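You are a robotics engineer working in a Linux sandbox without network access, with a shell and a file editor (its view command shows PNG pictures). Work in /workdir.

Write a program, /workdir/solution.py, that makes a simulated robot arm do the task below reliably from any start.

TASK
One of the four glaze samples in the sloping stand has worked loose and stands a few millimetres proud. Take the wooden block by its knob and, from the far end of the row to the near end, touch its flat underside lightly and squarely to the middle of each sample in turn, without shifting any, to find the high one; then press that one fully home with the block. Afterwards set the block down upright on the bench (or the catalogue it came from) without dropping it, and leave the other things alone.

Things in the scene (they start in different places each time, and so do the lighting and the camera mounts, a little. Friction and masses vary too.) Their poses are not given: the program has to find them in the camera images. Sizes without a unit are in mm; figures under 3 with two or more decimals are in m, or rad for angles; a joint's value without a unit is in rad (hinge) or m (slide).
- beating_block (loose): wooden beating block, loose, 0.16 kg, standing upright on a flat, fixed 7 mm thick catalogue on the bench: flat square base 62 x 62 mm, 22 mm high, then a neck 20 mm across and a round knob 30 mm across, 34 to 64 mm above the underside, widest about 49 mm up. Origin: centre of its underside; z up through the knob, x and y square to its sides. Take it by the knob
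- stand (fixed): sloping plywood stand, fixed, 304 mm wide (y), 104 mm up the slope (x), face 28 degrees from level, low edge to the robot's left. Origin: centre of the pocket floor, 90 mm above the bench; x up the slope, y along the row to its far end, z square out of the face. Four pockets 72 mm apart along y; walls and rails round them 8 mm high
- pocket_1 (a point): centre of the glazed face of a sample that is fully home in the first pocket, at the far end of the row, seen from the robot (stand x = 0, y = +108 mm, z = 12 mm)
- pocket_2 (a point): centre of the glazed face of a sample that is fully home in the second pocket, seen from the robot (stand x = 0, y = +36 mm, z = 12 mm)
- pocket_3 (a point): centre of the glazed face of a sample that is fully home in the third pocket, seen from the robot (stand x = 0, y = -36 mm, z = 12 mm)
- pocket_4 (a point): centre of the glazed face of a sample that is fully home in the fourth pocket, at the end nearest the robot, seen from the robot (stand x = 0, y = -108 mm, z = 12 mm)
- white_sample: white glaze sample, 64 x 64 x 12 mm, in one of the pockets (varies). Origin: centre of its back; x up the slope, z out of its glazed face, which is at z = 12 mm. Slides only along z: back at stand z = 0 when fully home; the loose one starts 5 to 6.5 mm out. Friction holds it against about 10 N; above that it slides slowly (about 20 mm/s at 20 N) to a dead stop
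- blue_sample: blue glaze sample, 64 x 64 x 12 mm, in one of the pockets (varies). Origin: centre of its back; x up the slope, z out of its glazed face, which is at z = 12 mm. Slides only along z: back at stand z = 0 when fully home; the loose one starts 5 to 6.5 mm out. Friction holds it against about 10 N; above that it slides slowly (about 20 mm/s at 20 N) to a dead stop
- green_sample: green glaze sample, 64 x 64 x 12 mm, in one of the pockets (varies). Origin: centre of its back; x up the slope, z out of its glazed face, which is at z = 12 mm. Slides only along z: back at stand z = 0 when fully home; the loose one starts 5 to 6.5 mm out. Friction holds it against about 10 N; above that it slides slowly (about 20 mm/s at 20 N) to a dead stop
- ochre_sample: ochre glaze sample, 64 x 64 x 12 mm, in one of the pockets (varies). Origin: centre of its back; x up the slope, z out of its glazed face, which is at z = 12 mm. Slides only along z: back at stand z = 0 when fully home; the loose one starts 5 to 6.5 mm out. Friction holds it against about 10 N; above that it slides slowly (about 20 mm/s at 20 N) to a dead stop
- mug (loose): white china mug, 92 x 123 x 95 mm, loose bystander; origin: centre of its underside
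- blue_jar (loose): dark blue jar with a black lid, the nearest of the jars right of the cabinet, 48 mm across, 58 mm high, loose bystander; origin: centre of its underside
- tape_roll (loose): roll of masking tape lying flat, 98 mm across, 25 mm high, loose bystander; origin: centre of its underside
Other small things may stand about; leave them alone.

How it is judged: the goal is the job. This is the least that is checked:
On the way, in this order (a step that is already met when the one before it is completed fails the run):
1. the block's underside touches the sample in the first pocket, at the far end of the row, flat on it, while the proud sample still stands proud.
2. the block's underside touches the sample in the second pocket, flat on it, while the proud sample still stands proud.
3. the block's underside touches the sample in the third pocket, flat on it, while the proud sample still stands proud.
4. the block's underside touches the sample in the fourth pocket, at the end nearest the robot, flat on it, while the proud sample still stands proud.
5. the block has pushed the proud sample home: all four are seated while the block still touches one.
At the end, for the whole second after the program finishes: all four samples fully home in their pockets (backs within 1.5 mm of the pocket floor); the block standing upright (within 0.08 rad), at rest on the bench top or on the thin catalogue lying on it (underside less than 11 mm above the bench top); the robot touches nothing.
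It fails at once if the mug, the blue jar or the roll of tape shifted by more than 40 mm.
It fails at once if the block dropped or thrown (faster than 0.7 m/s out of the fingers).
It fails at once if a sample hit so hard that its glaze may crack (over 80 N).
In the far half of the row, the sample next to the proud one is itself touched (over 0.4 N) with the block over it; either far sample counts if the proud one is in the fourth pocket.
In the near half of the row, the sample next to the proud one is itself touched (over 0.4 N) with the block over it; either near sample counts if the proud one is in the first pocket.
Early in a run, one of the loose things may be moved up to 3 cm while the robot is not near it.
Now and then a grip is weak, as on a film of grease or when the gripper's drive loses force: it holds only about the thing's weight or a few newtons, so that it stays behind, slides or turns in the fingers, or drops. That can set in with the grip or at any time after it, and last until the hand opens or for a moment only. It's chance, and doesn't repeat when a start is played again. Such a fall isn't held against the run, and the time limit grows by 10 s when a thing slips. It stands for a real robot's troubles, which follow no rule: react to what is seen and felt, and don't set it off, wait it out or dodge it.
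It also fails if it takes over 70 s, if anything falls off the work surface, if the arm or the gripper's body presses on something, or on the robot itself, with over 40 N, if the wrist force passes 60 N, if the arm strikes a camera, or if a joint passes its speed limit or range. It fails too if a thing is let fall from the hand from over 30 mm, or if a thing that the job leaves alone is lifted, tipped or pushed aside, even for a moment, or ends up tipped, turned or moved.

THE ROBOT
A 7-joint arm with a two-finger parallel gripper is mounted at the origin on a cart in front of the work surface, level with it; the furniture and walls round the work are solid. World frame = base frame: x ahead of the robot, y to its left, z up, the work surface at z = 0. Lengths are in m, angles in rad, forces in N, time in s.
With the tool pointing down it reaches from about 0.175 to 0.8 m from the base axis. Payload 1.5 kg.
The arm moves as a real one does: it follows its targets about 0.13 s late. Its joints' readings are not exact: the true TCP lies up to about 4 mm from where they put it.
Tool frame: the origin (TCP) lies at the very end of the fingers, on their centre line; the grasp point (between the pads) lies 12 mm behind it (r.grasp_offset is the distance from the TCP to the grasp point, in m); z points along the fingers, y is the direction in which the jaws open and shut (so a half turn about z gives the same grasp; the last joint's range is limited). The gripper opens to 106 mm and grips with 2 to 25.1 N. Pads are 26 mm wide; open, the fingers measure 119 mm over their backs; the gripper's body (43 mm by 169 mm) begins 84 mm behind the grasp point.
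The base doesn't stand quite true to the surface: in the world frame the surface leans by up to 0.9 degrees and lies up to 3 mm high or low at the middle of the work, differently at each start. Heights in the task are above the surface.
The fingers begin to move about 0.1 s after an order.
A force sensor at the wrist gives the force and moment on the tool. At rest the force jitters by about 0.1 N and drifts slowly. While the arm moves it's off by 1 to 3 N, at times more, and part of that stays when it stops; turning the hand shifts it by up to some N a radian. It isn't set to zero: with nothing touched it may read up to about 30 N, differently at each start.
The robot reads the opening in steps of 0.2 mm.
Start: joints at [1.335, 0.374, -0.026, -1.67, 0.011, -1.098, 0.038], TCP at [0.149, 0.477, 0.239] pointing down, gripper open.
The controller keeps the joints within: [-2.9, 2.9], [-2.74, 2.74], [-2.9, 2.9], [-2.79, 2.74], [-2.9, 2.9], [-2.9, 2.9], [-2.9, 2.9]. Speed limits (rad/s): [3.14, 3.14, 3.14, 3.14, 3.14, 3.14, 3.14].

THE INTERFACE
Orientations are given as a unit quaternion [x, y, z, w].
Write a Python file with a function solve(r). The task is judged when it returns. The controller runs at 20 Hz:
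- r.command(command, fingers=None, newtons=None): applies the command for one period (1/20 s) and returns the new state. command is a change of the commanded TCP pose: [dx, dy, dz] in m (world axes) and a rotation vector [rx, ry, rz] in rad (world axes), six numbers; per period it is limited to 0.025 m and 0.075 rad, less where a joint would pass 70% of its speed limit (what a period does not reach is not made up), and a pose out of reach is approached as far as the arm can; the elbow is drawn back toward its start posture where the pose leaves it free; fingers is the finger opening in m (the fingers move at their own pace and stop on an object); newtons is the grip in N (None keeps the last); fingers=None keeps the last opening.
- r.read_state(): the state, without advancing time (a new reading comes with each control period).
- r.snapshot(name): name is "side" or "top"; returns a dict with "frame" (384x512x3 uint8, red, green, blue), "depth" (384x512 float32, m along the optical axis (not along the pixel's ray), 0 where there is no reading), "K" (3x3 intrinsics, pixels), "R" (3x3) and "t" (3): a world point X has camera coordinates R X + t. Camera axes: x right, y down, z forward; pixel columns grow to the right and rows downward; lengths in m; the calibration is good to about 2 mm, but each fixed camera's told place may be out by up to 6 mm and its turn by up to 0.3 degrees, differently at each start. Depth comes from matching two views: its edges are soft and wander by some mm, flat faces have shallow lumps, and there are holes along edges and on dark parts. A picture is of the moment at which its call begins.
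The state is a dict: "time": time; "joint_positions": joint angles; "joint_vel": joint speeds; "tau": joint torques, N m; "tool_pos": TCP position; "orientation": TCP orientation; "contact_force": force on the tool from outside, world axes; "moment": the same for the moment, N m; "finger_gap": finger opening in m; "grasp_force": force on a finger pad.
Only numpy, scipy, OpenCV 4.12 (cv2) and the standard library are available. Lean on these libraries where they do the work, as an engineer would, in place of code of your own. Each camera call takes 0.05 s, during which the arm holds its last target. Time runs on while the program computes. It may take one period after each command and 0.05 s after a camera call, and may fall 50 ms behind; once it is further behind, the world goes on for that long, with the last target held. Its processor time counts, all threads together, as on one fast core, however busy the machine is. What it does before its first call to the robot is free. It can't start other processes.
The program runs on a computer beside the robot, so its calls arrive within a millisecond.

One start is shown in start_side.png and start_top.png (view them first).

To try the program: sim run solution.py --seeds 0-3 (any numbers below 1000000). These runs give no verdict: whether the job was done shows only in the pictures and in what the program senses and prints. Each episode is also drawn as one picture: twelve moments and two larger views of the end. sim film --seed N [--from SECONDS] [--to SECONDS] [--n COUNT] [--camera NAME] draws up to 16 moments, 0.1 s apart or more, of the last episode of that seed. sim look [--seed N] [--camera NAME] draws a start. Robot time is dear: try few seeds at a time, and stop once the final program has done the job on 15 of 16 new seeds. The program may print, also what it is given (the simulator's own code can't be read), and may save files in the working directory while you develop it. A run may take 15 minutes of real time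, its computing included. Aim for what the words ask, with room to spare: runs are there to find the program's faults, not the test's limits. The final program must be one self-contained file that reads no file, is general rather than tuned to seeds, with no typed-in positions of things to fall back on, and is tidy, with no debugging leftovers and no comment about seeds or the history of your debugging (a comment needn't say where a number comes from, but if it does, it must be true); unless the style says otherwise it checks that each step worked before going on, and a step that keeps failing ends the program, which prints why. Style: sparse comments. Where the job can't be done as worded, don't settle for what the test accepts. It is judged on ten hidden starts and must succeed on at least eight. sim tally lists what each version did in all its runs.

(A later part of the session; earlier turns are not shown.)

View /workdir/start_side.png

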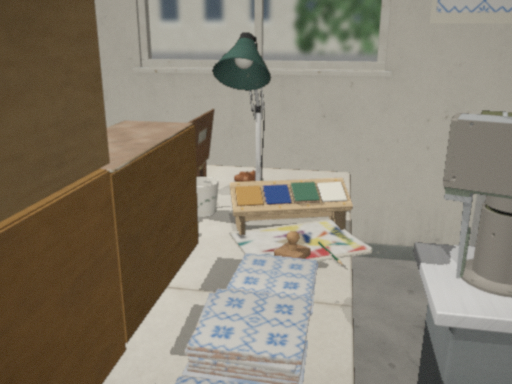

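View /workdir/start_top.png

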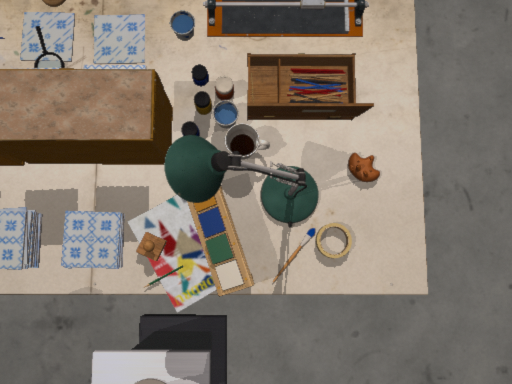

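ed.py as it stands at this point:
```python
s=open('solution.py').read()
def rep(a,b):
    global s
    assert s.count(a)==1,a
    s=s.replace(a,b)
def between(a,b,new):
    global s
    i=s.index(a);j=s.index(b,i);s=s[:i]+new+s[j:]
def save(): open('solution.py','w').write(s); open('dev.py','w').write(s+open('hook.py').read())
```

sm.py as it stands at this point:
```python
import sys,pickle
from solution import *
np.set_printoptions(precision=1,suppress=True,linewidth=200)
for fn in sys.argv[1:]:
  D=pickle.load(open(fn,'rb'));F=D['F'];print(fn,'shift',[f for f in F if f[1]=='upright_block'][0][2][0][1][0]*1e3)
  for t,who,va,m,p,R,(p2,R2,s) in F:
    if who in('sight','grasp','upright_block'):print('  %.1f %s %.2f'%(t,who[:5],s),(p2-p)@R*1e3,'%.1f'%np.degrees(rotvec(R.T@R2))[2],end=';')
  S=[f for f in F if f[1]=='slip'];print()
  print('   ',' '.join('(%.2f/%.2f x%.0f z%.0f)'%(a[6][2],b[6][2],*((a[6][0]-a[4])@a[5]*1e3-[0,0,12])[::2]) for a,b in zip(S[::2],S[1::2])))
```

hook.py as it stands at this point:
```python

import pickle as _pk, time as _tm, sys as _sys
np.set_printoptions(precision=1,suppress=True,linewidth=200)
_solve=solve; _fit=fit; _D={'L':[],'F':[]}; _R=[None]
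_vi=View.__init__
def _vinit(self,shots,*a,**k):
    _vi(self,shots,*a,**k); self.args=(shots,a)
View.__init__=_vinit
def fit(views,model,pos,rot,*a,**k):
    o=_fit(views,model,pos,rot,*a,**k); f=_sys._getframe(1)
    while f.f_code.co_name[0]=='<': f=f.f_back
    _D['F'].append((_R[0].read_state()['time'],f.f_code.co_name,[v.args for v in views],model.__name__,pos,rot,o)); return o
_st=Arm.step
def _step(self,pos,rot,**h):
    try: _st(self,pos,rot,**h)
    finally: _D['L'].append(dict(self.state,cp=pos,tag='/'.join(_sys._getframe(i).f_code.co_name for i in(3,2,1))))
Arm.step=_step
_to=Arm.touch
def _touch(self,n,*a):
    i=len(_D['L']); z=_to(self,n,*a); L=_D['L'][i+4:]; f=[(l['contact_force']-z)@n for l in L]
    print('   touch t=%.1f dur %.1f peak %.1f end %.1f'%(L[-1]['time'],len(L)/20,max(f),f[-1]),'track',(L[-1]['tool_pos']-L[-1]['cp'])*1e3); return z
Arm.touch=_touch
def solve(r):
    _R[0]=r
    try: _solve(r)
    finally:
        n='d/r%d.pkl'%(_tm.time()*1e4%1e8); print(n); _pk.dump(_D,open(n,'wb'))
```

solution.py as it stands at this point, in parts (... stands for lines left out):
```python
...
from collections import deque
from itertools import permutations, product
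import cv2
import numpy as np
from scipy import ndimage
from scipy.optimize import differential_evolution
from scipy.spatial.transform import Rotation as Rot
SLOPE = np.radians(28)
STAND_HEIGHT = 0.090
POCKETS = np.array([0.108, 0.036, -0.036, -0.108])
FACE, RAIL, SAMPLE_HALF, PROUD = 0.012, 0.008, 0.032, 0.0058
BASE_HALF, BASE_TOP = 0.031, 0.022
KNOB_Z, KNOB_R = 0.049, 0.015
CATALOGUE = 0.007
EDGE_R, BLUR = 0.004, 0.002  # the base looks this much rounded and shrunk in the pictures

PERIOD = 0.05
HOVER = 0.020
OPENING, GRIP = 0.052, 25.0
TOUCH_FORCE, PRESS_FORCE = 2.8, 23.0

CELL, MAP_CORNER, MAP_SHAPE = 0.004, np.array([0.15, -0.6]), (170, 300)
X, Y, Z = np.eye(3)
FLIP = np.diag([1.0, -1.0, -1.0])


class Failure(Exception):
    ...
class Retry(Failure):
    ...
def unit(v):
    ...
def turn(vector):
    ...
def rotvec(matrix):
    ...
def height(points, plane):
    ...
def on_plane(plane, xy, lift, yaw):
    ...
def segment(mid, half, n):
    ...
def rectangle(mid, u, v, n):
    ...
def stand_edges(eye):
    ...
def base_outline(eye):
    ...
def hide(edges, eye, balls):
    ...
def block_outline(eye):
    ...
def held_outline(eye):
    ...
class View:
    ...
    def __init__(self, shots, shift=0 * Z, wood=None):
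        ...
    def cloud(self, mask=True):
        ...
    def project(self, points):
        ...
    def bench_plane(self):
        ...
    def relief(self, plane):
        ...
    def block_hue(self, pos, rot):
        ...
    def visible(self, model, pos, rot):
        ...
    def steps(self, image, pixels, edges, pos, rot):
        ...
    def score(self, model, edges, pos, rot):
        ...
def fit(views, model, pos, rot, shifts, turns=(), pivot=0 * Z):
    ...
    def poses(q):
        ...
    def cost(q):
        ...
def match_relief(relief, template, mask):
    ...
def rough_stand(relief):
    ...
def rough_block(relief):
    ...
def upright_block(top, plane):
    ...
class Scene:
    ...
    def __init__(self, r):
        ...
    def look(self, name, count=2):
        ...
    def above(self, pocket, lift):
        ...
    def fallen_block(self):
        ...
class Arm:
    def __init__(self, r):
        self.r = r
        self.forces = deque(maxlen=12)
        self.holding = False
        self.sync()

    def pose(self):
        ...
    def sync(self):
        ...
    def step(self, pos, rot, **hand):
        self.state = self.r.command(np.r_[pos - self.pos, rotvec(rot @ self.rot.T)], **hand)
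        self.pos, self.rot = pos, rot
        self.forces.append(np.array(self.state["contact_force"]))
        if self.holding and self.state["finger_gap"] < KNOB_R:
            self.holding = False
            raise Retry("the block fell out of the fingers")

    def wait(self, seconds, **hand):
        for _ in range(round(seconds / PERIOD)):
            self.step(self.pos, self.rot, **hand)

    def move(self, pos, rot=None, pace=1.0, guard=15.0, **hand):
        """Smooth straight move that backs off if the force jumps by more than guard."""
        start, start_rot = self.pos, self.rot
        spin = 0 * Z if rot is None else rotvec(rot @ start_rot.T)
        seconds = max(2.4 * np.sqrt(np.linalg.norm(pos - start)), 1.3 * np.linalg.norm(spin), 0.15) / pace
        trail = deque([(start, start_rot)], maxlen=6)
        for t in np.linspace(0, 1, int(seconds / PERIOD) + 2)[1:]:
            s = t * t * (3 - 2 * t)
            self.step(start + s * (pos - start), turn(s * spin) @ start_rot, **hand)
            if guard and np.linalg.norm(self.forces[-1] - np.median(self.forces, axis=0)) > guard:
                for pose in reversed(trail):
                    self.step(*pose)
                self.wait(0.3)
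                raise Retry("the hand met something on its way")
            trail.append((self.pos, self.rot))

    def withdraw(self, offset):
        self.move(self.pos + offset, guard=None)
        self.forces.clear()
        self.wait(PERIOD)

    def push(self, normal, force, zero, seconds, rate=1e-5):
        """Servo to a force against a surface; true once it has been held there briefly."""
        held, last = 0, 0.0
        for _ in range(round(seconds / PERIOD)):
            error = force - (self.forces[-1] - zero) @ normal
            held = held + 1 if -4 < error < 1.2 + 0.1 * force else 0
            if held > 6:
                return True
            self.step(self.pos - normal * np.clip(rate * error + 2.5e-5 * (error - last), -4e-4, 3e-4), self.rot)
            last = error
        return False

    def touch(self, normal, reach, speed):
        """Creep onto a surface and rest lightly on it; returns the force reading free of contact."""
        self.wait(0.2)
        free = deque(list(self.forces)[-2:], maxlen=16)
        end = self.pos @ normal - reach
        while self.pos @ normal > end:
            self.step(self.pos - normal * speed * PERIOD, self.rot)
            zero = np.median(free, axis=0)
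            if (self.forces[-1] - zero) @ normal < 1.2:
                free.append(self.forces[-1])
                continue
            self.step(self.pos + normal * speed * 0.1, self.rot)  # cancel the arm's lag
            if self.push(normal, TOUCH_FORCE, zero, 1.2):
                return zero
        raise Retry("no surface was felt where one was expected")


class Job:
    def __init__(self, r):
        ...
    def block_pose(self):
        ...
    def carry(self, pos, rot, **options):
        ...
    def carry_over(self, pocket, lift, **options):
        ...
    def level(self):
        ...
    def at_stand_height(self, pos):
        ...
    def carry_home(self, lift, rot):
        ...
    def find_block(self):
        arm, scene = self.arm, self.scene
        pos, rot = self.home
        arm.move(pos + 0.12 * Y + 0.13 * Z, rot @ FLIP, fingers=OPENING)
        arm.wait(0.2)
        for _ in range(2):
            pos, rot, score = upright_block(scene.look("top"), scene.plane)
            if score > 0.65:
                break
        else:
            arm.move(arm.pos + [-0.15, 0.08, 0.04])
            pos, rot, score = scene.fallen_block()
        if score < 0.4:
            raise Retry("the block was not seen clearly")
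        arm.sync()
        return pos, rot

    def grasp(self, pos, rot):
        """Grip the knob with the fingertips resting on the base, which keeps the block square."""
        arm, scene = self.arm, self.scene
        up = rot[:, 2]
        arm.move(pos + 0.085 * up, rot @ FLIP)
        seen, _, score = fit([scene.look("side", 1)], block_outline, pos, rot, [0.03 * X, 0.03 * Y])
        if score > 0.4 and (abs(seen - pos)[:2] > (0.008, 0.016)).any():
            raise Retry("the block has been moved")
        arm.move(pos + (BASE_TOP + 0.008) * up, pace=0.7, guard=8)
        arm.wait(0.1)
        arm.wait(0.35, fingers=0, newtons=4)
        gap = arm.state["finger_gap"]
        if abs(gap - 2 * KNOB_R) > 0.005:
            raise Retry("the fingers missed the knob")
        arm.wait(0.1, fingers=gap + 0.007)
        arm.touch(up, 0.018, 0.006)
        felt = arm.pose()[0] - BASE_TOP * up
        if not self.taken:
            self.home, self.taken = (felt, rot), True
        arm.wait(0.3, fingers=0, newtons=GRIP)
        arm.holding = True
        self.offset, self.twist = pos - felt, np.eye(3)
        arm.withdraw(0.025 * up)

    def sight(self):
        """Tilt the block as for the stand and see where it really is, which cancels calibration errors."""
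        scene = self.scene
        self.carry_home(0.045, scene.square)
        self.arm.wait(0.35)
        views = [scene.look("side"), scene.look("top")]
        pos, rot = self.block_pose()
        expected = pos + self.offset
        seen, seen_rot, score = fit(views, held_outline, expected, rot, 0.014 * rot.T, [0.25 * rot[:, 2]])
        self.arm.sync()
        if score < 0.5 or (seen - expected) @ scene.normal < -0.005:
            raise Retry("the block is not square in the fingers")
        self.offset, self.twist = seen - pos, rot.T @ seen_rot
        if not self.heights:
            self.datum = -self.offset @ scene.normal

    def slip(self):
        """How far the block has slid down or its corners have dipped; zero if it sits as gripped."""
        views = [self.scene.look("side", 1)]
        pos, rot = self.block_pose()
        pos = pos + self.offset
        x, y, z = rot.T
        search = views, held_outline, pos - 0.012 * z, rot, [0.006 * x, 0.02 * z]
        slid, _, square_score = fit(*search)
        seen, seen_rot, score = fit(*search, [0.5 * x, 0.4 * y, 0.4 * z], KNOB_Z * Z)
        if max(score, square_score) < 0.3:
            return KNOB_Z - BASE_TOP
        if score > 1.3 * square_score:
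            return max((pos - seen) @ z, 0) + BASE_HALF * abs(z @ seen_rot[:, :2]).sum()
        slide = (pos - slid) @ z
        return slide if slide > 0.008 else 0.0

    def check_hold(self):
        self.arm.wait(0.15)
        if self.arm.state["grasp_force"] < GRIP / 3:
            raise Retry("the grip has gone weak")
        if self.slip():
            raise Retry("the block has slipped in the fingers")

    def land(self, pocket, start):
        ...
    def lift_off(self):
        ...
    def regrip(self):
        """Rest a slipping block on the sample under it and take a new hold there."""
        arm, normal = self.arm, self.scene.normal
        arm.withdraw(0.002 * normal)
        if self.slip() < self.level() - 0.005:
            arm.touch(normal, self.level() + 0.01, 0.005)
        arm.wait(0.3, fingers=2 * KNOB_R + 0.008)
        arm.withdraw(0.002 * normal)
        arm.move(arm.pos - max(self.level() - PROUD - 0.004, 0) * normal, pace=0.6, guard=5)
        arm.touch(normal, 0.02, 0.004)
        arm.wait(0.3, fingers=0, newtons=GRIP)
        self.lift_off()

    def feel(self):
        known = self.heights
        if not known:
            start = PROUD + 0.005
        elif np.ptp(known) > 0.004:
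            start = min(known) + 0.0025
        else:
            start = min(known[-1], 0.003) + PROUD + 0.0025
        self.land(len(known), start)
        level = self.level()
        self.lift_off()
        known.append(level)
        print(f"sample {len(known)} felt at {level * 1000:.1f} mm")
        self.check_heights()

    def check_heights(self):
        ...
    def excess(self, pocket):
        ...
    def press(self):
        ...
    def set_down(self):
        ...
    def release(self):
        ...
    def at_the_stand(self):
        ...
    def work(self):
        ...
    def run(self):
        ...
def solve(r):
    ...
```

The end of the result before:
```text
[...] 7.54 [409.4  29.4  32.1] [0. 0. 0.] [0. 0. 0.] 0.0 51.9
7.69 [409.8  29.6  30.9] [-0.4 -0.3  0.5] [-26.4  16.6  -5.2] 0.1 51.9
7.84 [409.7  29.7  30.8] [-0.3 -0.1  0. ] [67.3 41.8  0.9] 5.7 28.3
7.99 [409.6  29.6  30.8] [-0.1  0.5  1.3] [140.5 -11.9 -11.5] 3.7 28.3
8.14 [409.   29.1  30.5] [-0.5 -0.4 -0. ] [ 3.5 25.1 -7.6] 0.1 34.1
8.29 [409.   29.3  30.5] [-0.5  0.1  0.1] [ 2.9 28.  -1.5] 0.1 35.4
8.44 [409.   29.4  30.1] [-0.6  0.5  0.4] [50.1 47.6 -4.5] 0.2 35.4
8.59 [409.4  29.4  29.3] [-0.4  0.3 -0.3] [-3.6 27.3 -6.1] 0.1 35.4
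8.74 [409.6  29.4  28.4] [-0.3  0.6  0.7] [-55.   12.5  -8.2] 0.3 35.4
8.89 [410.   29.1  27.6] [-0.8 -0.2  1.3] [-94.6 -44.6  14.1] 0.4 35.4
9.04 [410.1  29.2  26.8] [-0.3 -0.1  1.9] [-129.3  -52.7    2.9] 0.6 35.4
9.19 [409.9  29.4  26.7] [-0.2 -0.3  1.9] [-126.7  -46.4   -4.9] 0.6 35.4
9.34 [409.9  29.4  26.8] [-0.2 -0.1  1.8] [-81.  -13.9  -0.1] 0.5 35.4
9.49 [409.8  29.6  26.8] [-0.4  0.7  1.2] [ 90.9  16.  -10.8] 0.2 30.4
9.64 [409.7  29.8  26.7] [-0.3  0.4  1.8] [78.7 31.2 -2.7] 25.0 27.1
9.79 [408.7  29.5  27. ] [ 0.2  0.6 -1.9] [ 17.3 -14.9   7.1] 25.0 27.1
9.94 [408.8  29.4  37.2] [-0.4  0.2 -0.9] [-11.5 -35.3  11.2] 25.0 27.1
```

```bash
cd /workdir; mv d/r* old; python3 - <<'E'
from ed import *
rep("TOUCH_FORCE, PRESS_FORCE = 2.8,","TOUCH_FORCE, SEAT_FORCE, PRESS_FORCE = 2.8, 5.0,")
rep("        self.holding = False\n        self.sync()","        self.holding = self.weakened = False\n        self.sync()")
rep('''        if self.holding and self.state["finger_gap"]''','''        self.weakened |= self.holding and self.state["grasp_force"] < 0.7 * GRIP
        if self.holding and self.state["finger_gap"]''')
rep('''    def move(self, pos, rot=None, pace=1.0, guard=15.0, **hand):''','''    def grip(self):
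        self.wait(0.35, fingers=0, newtons=GRIP)
        self.holding, self.weakened = True, False

    def move(self, pos, rot=None, pace=1.0, guard=15.0, settle=0.0, **hand):''')
rep("for t in np.linspace(0, 1, int(seconds / PERIOD) + 2)[1:]:","for t in np.r_[np.linspace(0, 1, int(seconds / PERIOD) + 2)[1:], np.ones(round(settle / PERIOD))]:")
rep("-4 < error < 1.2 + 0.1 * force","-4 < error < 0.6 + 0.1 * force")
rep("def touch(self, normal, reach, speed):","def touch(self, normal, reach, speed, force=TOUCH_FORCE):")
rep('''        self.wait(0.2)
        free = deque(list(self.forces)[-2:]''','''        self.wait(PERIOD)
        free = deque(list(self.forces)[-3:]''')
rep("self.push(normal, TOUCH_FORCE, zero, 1.2)","self.push(normal, force, zero, 1.2)")
rep('''pos + (BASE_TOP + 0.008) * up, pace=0.7, guard=8)
        arm.wait(0.1)
''','''pos + (BASE_TOP + 0.009) * up, pace=0.7, guard=8, settle=0.1)
''')
rep("arm.wait(0.1, fingers=gap + 0.007)\n        arm.touch(up, 0.018, 0.006)","arm.wait(0.3, fingers=gap + 0.008)\n        arm.touch(up, 0.02, 0.007, SEAT_FORCE)")
rep('''        arm.wait(0.3, fingers=0, newtons=GRIP)
        arm.holding = True
''','''        arm.grip()
''')
rep("        arm.withdraw(0.025 * up)\n","        arm.withdraw(0.022 * up)\n        self.check_grip()\n")
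rep('''rot @ FLIP, fingers=OPENING)
        arm.wait(0.2)
''','''rot @ FLIP, settle=0.2, fingers=OPENING)
''')
rep("[-0.15, 0.08, 0.04])","[-0.12, 0.08, 0.04], settle=0.2)")
between("        if score < 0.5 or (seen","    def slip",'''        self.check_grip()
        rise = (seen - expected) @ scene.normal
        if score < 0.45 or rise < -0.005:
            raise Retry("the block is not square in the fingers")
        # The fingertips keep the block from sitting higher than it was felt.
        self.offset, self.twist = seen - pos - max(rise, 0) * scene.normal, rot.T @ seen_rot
        if not self.heights:
            self.datum = -self.offset @ scene.normal

''')
rep("slide > 0.008","slide > 0.007")
rep("score > 1.3 * square_score","score > 1.2 * square_score + 0.05")
between("    def check_hold","    def feel",'''    def check_grip(self):
        if self.arm.weakened:
            raise Retry("the grip has gone weak")

    def check_hold(self):
        self.arm.wait(0.15)
        self.check_grip()
        if self.slip():
            raise Retry("the block has slipped in the fingers")

    def land(self, pocket, start):
        pos = self.block_pose()[0]
        if pos[2] < self.scene.pos[2]:
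            self.carry(self.at_stand_height(pos), self.scene.square)
            self.check_grip()
        self.carry_over(pocket, HOVER)
        self.check_hold()
        self.carry_over(pocket, start, pace=0.6, guard=4.5, settle=0.15)
        return self.arm.touch(self.scene.normal, start + 0.012, 0.0027)

    def lift_off(self):
        self.arm.withdraw(max(HOVER - self.level(), 0.012) * self.scene.normal)
        self.check_hold()

    def regrip(self):
        """Rest a slipping block on the sample under it and take a new hold there."""
        arm, normal = self.arm, self.scene.normal

        def lower_to(level):
            arm.move(arm.pos - max(self.level() - level, 0) * normal, pace=0.6, guard=5, settle=0.15)

        first_contact = PROUD + self.slip()
        if first_contact < self.level():
            lower_to(first_contact + 0.008)
            arm.touch(normal, self.level() + 0.01, 0.004)
        arm.wait(0.25, fingers=2 * KNOB_R + 0.008)
        arm.withdraw(0.002 * normal)
        lower_to(PROUD + 0.004)
        arm.touch(normal, 0.02, 0.004)
        arm.grip()
        arm.withdraw((HOVER - self.level()) * normal)
        arm.wait(0.15)
        view = self.scene.look("side")
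        pos, rot = self.block_pose()
        seen, seen_rot, score = fit([view], held_outline, pos + self.offset, rot,
                                    [0.012 * rot[:, 0], 0.004 * normal], [0.7 * normal])
        if score > 0.35:
            self.offset = self.offset + (seen - pos - self.offset) @ rot[:, 0] * rot[:, 0]
            self.twist = self.twist @ rot.T @ seen_rot

''')
rep("start = PROUD + 0.005","start = PROUD + 0.0045")
save()
E
sed -i 's/def _touch(self,n,\*a):/def _touch(self,n,*a):/; s/\[i+4:\]/[i:]/' hook.py; cat solution.py hook.py > dev.py; sed -n '/^class Arm/,$p' solution.py
i=0; for c in "15,'land',6,2" "8,'land',24,10" "8,'land',17,10" "8,'land',20,10"; do i=$((i+1)); (cat dev.py; echo "T0,WHERE,DELAY,N=$c"; cat inj.py) > inj$i.py; done; sim run inj2.py --seeds 10;sim run inj3.py --seeds 12; sim run inj4.py --seeds 13; python3 sm.py d/r*
```

```text
class Arm:
    def __init__(self, r):
        self.r = r
        self.forces = deque(maxlen=12)
        self.holding = self.weakened = False
        self.sync()

    def pose(self):
        self.state = self.r.read_state()
        return np.array(self.state["tool_pos"]), Rot.from_quat(self.state["orientation"]).as_matrix()

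    def sync(self):
        """Commands are relative: take the pose at rest to be the commanded one."""
        self.pos, self.rot = self.pose()

    def step(self, pos, rot, **hand):
        self.state = self.r.command(np.r_[pos - self.pos, rotvec(rot @ self.rot.T)], **hand)
        self.pos, self.rot = pos, rot
        self.forces.append(np.array(self.state["contact_force"]))
        self.weakened |= self.holding and self.state["grasp_force"] < 0.7 * GRIP
        if self.holding and self.state["finger_gap"] < KNOB_R:
            self.holding = False
            raise Retry("the block fell out of the fingers")

    def wait(self, seconds, **hand):
        for _ in range(round(seconds / PERIOD)):
            self.step(self.pos, self.rot, **hand)

    def grip(self):
        self.wait(0.35, fingers=0, newtons=GRIP)
        self.holding, self.weakened = True, False

    def move(self, pos, rot=None, pace=1.0, guard=15.0, settle=0.0, **hand):
        """Smooth straight move that backs off if the force jumps by more than guard."""
        start, start_rot = self.pos, self.rot
        spin = 0 * Z if rot is None else rotvec(rot @ start_rot.T)
        seconds = max(2.4 * np.sqrt(np.linalg.norm(pos - start)), 1.3 * np.linalg.norm(spin), 0.15) / pace
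        trail = deque([(start, start_rot)], maxlen=6)
        for t in np.r_[np.linspace(0, 1, int(seconds / PERIOD) + 2)[1:], np.ones(round(settle / PERIOD))]:
            s = t * t * (3 - 2 * t)
            self.step(start + s * (pos - start), turn(s * spin) @ start_rot, **hand)
            if guard and np.linalg.norm(self.forces[-1] - np.median(self.forces, axis=0)) > guard:
                for pose in reversed(trail):
                    self.step(*pose)
                self.wait(0.3)
                raise Retry("the hand met something on its way")
            trail.append((self.pos, self.rot))

    def withdraw(self, offset):
        self.move(self.pos + offset, guard=None)
        self.forces.clear()
        self.wait(PERIOD)

    def push(self, normal, force, zero, seconds, rate=1e-5):
        """Servo to a force against a surface; true once it has been held there briefly."""
        held, last = 0, 0.0
        for _ in range(round(seconds / PERIOD)):
            error = force - (self.forces[-1] - zero) @ normal
            held = held + 1 if -4 < error < 0.6 + 0.1 * force else 0
            if held > 6:
                return True
            self.step(self.pos - normal * np.clip(rate * error + 2.5e-5 * (error - last), -4e-4, 3e-4), self.rot)
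            last = error
        return False

    def touch(self, normal, reach, speed, force=TOUCH_FORCE):
        """Creep onto a surface and rest lightly on it; returns the force reading free of contact."""
        self.wait(PERIOD)
        free = deque(list(self.forces)[-3:], maxlen=16)
        end = self.pos @ normal - reach
        while self.pos @ normal > end:
            self.step(self.pos - normal * speed * PERIOD, self.rot)
            zero = np.median(free, axis=0)
            if (self.forces[-1] - zero) @ normal < 1.2:
                free.append(self.forces[-1])
                continue
            self.step(self.pos + normal * speed * 0.1, self.rot)  # cancel the arm's lag
            if self.push(normal, force, zero, 1.2):
                return zero
        raise Retry("no surface was felt where one was expected")


class Job:
    def __init__(self, r):
        self.scene = Scene(r)
        self.arm = Arm(r)
        self.home = self.scene.block
        self.offset, self.twist = 0 * Z, np.eye(3)  # the held block as seen, against where the joints put it
        self.datum = 0.0
        self.heights = []
        self.pressed = []
        self.taken = self.doubted = self.seated = False

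    def block_pose(self):
        pos, rot = self.arm.pose()
        return pos + BASE_TOP * rot[:, 2], rot @ FLIP @ self.twist

    def carry(self, pos, rot, **options):
        self.arm.move(pos + BASE_TOP * rot[:, 2], rot @ self.twist.T @ FLIP, **options)

    def carry_over(self, pocket, lift, **options):
        scene = self.scene
        sideways = self.offset - (self.offset @ scene.normal) * scene.normal
        self.carry(scene.above(pocket, lift + self.datum) - sideways, scene.square, **options)

    def level(self):
        return (self.block_pose()[0] - self.scene.above(0, self.datum)) @ self.scene.normal

    def at_stand_height(self, pos):
        return np.r_[pos[:2], self.scene.pos[2] + 0.02]

    def carry_home(self, lift, rot):
        pos, held = self.block_pose()
        if np.linalg.norm((pos - self.home[0])[:2]) > 0.04 and pos[2] > self.scene.pos[2]:
            self.arm.withdraw(max(HOVER + 0.006 - self.level(), 0) * self.scene.normal)
            self.carry(self.at_stand_height(self.home[0]), held)
        self.carry(self.home[0] + lift * Z, rot)

    def find_block(self):
        arm, scene = self.arm, self.scene
        pos, rot = self.home
        arm.move(pos + 0.12 * Y + 0.13 * Z, rot @ FLIP, settle=0.2, fingers=OPENING)
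        for _ in range(2):
            pos, rot, score = upright_block(scene.look("top"), scene.plane)
            if score > 0.65:
                break
        else:
            arm.move(arm.pos + [-0.12, 0.08, 0.04], settle=0.2)
            pos, rot, score = scene.fallen_block()
        if score < 0.4:
            raise Retry("the block was not seen clearly")
        arm.sync()
        return pos, rot

    def grasp(self, pos, rot):
        """Grip the knob with the fingertips resting on the base, which keeps the block square."""
        arm, scene = self.arm, self.scene
        up = rot[:, 2]
        arm.move(pos + 0.085 * up, rot @ FLIP)
        seen, _, score = fit([scene.look("side", 1)], block_outline, pos, rot, [0.03 * X, 0.03 * Y])
        if score > 0.4 and (abs(seen - pos)[:2] > (0.008, 0.016)).any():
            raise Retry("the block has been moved")
        arm.move(pos + (BASE_TOP + 0.009) * up, pace=0.7, guard=8, settle=0.1)
        arm.wait(0.35, fingers=0, newtons=4)
        gap = arm.state["finger_gap"]
        if abs(gap - 2 * KNOB_R) > 0.005:
            raise Retry("the fingers missed the knob")
        arm.wait(0.3, fingers=gap + 0.008)
        arm.touch(up, 0.02, 0.007, SEAT_FORCE)
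        felt = arm.pose()[0] - BASE_TOP * up
        if not self.taken:
            self.home, self.taken = (felt, rot), True
        arm.grip()
        self.offset, self.twist = pos - felt, np.eye(3)
        arm.withdraw(0.022 * up)
        self.check_grip()

    def sight(self):
        """Tilt the block as for the stand and see where it really is, which cancels calibration errors."""
        scene = self.scene
        self.carry_home(0.045, scene.square)
        self.arm.wait(0.35)
        views = [scene.look("side"), scene.look("top")]
        pos, rot = self.block_pose()
        expected = pos + self.offset
        seen, seen_rot, score = fit(views, held_outline, expected, rot, 0.014 * rot.T, [0.25 * rot[:, 2]])
        self.arm.sync()
        self.check_grip()
        rise = (seen - expected) @ scene.normal
        if score < 0.45 or rise < -0.005:
            raise Retry("the block is not square in the fingers")
        # The fingertips keep the block from sitting higher than it was felt.
        self.offset, self.twist = seen - pos - max(rise, 0) * scene.normal, rot.T @ seen_rot
        if not self.heights:
            self.datum = -self.offset @ scene.normal

    def slip(self):
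        """How far the block has slid down or its corners have dipped; zero if it sits as gripped."""
        views = [self.scene.look("side", 1)]
        pos, rot = self.block_pose()
        pos = pos + self.offset
        x, y, z = rot.T
        search = views, held_outline, pos - 0.012 * z, rot, [0.006 * x, 0.02 * z]
        slid, _, square_score = fit(*search)
        seen, seen_rot, score = fit(*search, [0.5 * x, 0.4 * y, 0.4 * z], KNOB_Z * Z)
        if max(score, square_score) < 0.3:
            return KNOB_Z - BASE_TOP
        if score > 1.2 * square_score + 0.05:
            return max((pos - seen) @ z, 0) + BASE_HALF * abs(z @ seen_rot[:, :2]).sum()
        slide = (pos - slid) @ z
        return slide if slide > 0.007 else 0.0

    def check_grip(self):
        if self.arm.weakened:
            raise Retry("the grip has gone weak")

    def check_hold(self):
        self.arm.wait(0.15)
        self.check_grip()
        if self.slip():
            raise Retry("the block has slipped in the fingers")

    def land(self, pocket, start):
        pos = self.block_pose()[0]
        if pos[2] < self.scene.pos[2]:
            self.carry(self.at_stand_height(pos), self.scene.square)
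            self.check_grip()
        self.carry_over(pocket, HOVER)
        self.check_hold()
        self.carry_over(pocket, start, pace=0.6, guard=4.5, settle=0.15)
        return self.arm.touch(self.scene.normal, start + 0.012, 0.0027)

    def lift_off(self):
        self.arm.withdraw(max(HOVER - self.level(), 0.012) * self.scene.normal)
        self.check_hold()

    def regrip(self):
        """Rest a slipping block on the sample under it and take a new hold there."""
        arm, normal = self.arm, self.scene.normal

        def lower_to(level):
            arm.move(arm.pos - max(self.level() - level, 0) * normal, pace=0.6, guard=5, settle=0.15)

        first_contact = PROUD + self.slip()
        if first_contact < self.level():
            lower_to(first_contact + 0.008)
            arm.touch(normal, self.level() + 0.01, 0.004)
        arm.wait(0.25, fingers=2 * KNOB_R + 0.008)
        arm.withdraw(0.002 * normal)
        lower_to(PROUD + 0.004)
        arm.touch(normal, 0.02, 0.004)
        arm.grip()
        arm.withdraw((HOVER - self.level()) * normal)
        arm.wait(0.15)
        view = self.scene.look("side")
        pos, rot = self.block_pose()
        seen, seen_rot, score = fit([view], held_outline, pos + self.offset, rot,
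                                    [0.012 * rot[:, 0], 0.004 * normal], [0.7 * normal])
        if score > 0.35:
            self.offset = self.offset + (seen - pos - self.offset) @ rot[:, 0] * rot[:, 0]
            self.twist = self.twist @ rot.T @ seen_rot

    def feel(self):
        known = self.heights
        if not known:
            start = PROUD + 0.0045
        elif np.ptp(known) > 0.004:
            start = min(known) + 0.0025
        else:
            start = min(known[-1], 0.003) + PROUD + 0.0025
        self.land(len(known), start)
        level = self.level()
        self.lift_off()
        known.append(level)
        print(f"sample {len(known)} felt at {level * 1000:.1f} mm")
        self.check_heights()

    def check_heights(self):
        """Two high readings, or one too high, betray a slip too small for the camera."""
        over = np.array(self.heights) - min(*self.heights, 0.0025)
        high = over > 0.0038
        if (high.sum() > 1 or over.max() > 0.0105) and not self.doubted:
            self.doubted = True
            del self.heights[max(np.flatnonzero(~high), default=-1) + 1:]
            raise Retry("the heights do not agree, so the block may have slipped")

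    def excess(self, pocket):
        """Height of a sample over the line through the others, and how ill that suits the proud one."""
        others = np.arange(4) != pocket
        line = np.polyfit(POCKETS[others], np.array(self.heights)[others], 1)
        over = self.heights - np.polyval(line, POCKETS)
        return over[pocket], np.linalg.norm([*over[others], (over[pocket] - PROUD) / 2, 0.05 * line[0]])

    def press(self):
        arm, normal = self.arm, self.scene.normal
        if len(self.pressed) == 2:
            self.set_down()
            raise Failure("no sample was felt to go home")
        pocket = min(set(range(4)) - set(self.pressed), key=lambda k: self.excess(k)[1])
        zero = self.land(pocket, self.heights[pocket] + 0.002)
        before = max(self.heights[pocket], self.level())
        if not arm.push(normal, PRESS_FORCE, zero, 6.0, rate=2e-5):
            raise Retry("the sample did not come to a stop")
        travel = before - self.level()
        print(f"sample {pocket + 1} stood {self.excess(pocket)[0] * 1000:.1f} mm proud, went in {travel * 1000:.1f} mm")
        self.pressed.append(pocket)
        self.seated = travel > 0.004
        self.lift_off()

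    def set_down(self):
        arm = self.arm
        pos, rot = self.home
        self.carry_home(0.04, rot)
        arm.wait(0.25)
        slip = self.slip()
        start = min(slip + 0.008, 0.04)
        self.carry(pos + start * Z, rot, pace=0.6, guard=8)
        arm.touch(Z, start + 0.01, 0.007)
        self.release()

    def release(self):
        arm = self.arm
        arm.holding = False
        arm.wait(0.35, fingers=OPENING)
        arm.withdraw(np.clip(0.16 - arm.pos[2], 0, 0.07) * -arm.rot[:, 2])

    def at_the_stand(self):
        regrips = 0
        while not self.seated:
            try:
                if len(self.heights) < 4:
                    self.feel()
                else:
                    self.press()
            except Retry as trouble:
                x, y, _ = (self.block_pose()[0] + self.offset - self.scene.pos) @ self.scene.rot
                if not self.arm.holding or regrips == 2 or np.hypot(x, y - POCKETS).min() > 0.006:
                    raise
                print(f"{trouble}; taking a new hold")
                regrips += 1
                self.regrip()

    def work(self):
        for _ in range(3):
            pos, rot = self.find_block()
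            if self.seated and rot[2, 2] > np.cos(0.05):
                return
            if rot[2, 2] < np.cos(SLOPE + 0.3):
                raise Failure("the block has fallen on its side")
            self.grasp(pos, rot)
            if not self.seated:
                self.sight()
                self.at_the_stand()
            self.set_down()
        raise Failure("the block would not stand upright")

    def run(self):
        for attempt in range(6):
            try:
                if self.arm.holding:
                    self.set_down()
                elif attempt:
                    self.release()
                return self.work()
            except Retry as trouble:
                print(f"at {self.arm.state['time']:.1f} s: {trouble}")
                reason = trouble
        raise Failure(f"gave up after repeated tries: {reason}")


def solve(r):
    try:
        Job(r).run()
        print("done: the proud sample is home and the block is standing upright")
    except Failure as failure:
        print(f"stopped: {failure}")
seed 10: ran (49.03 s, 0.42 s of it while the program computed)
  peaks (forces smoothed over 0.04 s; joint_speed as a share of its limit): {'wrist_N': 23.3, 'joint_speed': 0.43}
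  printed:
       touch t=7.0 dur 1.9 peak 8.8 end 8.5 track [-0.3 -0.7  0. ]
    INJECT 10.3
    the grip has gone weak; taking a new hold
       touch t=16.9 dur 5.0 peak 3.6 end 3.5 track [-0.2 -0.   0.1]
       touch t=24.3 dur 5.3 peak 3.2 end 3.2 track [0.1 0.  0.1]
    sample 1 felt at -2.2 mm
       touch t=27.6 dur 1.1 peak 2.7 end 2.6 track [-0.3 -0.2 -0.1]
    sample 2 felt at 4.7 mm
       touch t=31.0 dur 1.2 peak 3.0 end 3.0 track [-0.3 -0.2 -0.1]
    sample 3 felt at -1.3 mm
       touch t=34.1 dur 0.9 peak 3.4 end 3.0 track [-0.4 -0.2 -0.1]
    sample 4 felt at -0.9 mm
       touch t=37.8 dur 1.2 peak 2.4 end 2.1 track [-0.2 -0.1  0. ]
    sample 2 stood 6.4 mm proud, went in 6.8 mm
       touch t=45.4 dur 1.6 peak 5.2 end 5.2 track [-0.2 -0.5 -0.2]
    done: the proud sample is home and the block is standing upright
    d/r81816898.pkl
seed 10 drawn, picture: /workdir/pics/film_21_10.png
1 run
seed 12: ran (57.13 s, 0.38 s of it while the program computed)
  peaks (forces smoothed over 0.04 s; joint_speed as a share of its limit): {'wrist_N': 20.83, 'joint_speed': 0.58}
  printed:
    at 3.5 s: the block has been moved
       touch t=9.9 dur 1.7 peak 5.4 end 5.0 track [ 0.9 -0.3  0.5]
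    INJECT 12.7583
    at 13.5 s: the block fell out of the fingers
       touch t=19.9 dur 1.4 peak 8.1 end 6.9 track [-0.  -0.1 -0.3]
       touch t=27.1 dur 2.2 peak 3.4 end 3.4 track [-0.3  0.2  0.1]
    sample 1 felt at 5.9 mm
       touch t=34.0 dur 5.0 peak 3.9 end 3.8 track [-0.3  0.2  0.1]
    sample 2 felt at -0.6 mm
       touch t=37.9 dur 1.8 peak 3.2 end 3.2 track [-0.4  0.1 -0. ]
    sample 3 felt at -0.7 mm
       touch t=41.6 dur 1.5 peak 3.3 end 2.7 track [-0.3  0.1 -0.1]
    sample 4 felt at -0.9 mm
       touch t=45.5 dur 1.4 peak 3.7 end 3.7 track [-0.2  0.2  0.2]
    sample 1 stood 6.4 mm proud, went in 6.5 mm
       touch t=53.5 dur 1.6 peak 5.1 end 4.0 track [-0.3  0.1 -0. ]
    done: the proud sample is home and the block is standing upright
    d/r82473028.pkl
seed 12 drawn, picture: /workdir/pics/film_22_12.png
1 run
seed 13: stopped at 28.35 s: the program stopped with an error, or used up its computing time (28.35 s, 0.35 s of it while the program computed)
  peaks (forces smoothed over 0.04 s; joint_speed as a share of its limit): {'wrist_N': 8.14, 'joint_speed': 0.43}
  printed:
    Traceback (most recent call last):
      File "/workdir/inj4.py", line 673, in solve
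        n='d/r%d.pkl'%(_tm.time()*1e4%1e8); print(n); _pk.dump(_D,open(n,'wb'))
                                                      ~~~~~~~~^^^^^^^^^^^^^^^^^
    OSError: [Errno 27] File too large
       touch t=7.8 dur 2.5 peak 7.7 end 7.7 track [ 0.3 -0.6  0.3]
    INJECT 10.85
    at 11.6 s: the block fell out of the fingers
    at 15.2 s: the block was not seen
    at 18.4 s: the block was not seen
    at 21.6 s: the block was not seen
    at 24.9 s: the block was not seen
    at 28.1 s: the block was not seen
    stopped: gave up after repeated tries: the block was not seen
    d/r82962536.pkl
seed 13 drawn, picture: /workdir/pics/film_23_13.png
1 run
d/r81816898.pkl shift [0.1 3.8 1.5]
  2.6 uprig 0.80 [-0.9  1.9 -0. ] 7.5;  3.6 grasp 0.42 [-2.2 -6.   0. ] 0.0;  9.1 sight 0.61 [0.3 4.3 2.4] -0.3;  47.6 uprig 0.78 [-2.8  7.8 -0.1] 2.7;
    (0.42/0.45 x-6 z-18) (0.39/0.41 x-1 z3) (0.42/0.45 x-0 z2) (0.49/0.54 x1 z2) (0.52/0.56 x1 z1) (0.46/0.50 x2 z0) (0.48/0.51 x3 z-0) (0.54/0.58 x2 z1) (0.53/0.58 x3 z2) (0.53/0.56 x1 z1) (0.52/0.57 x1 z0) (0.46/0.48 x-1 z4)
d/r82473028.pkl shift [ 1.1 -0.1  6.2]
  2.6 uprig 0.82 [ 0.9  0.8 -0. ] 21.7;  3.5 grasp 0.52 [-19.   10.5   0.3] 0.0;  5.7 uprig 0.81 [ 3.6 -2.5 -0.1] 23.0;  6.7 grasp 0.47 [-5.  -8.2 -0. ] 0.0;  11.9 sight 0.71 [-1.1  3.5  1.9] 0.8;  16.0 uprig 0.78 [-0.3  0.2  0. ] -15.6;  17.0 grasp 0.69 [ 0.5 -3.5 -0. ] 0.0;  22.3 sight 0.74 [2.2 4.1 2.3] -2.1;  55.8 uprig 0.81 [1.4 2.5 0. ] 23.5;
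    (0.71/0.72 x-1 z1) (0.70/0.71 x-1 z2) (0.58/0.58 x-1 z4) (0.58/0.58 x-1 z4) (0.62/0.62 x-0 z2) (0.62/0.63 x0 z2) (0.71/0.72 x-0 z3) (0.72/0.72 x1 z3) (0.71/0.71 x-0 z1) (0.70/0.70 x-1 z2) (0.71/0.72 x-1 z3)
Traceback (most recent call last):
  File "/workdir/sm.py", line 5, in <module>
    D=pickle.load(open(fn,'rb'));F=D['F'];print(fn,'shift',[f for f in F if f[1]=='upright_block'][0][2][0][1][0]*1e3)
_pickle.UnpicklingError: pickle data was truncated
```

View /workdir/pics/film_23_13.png

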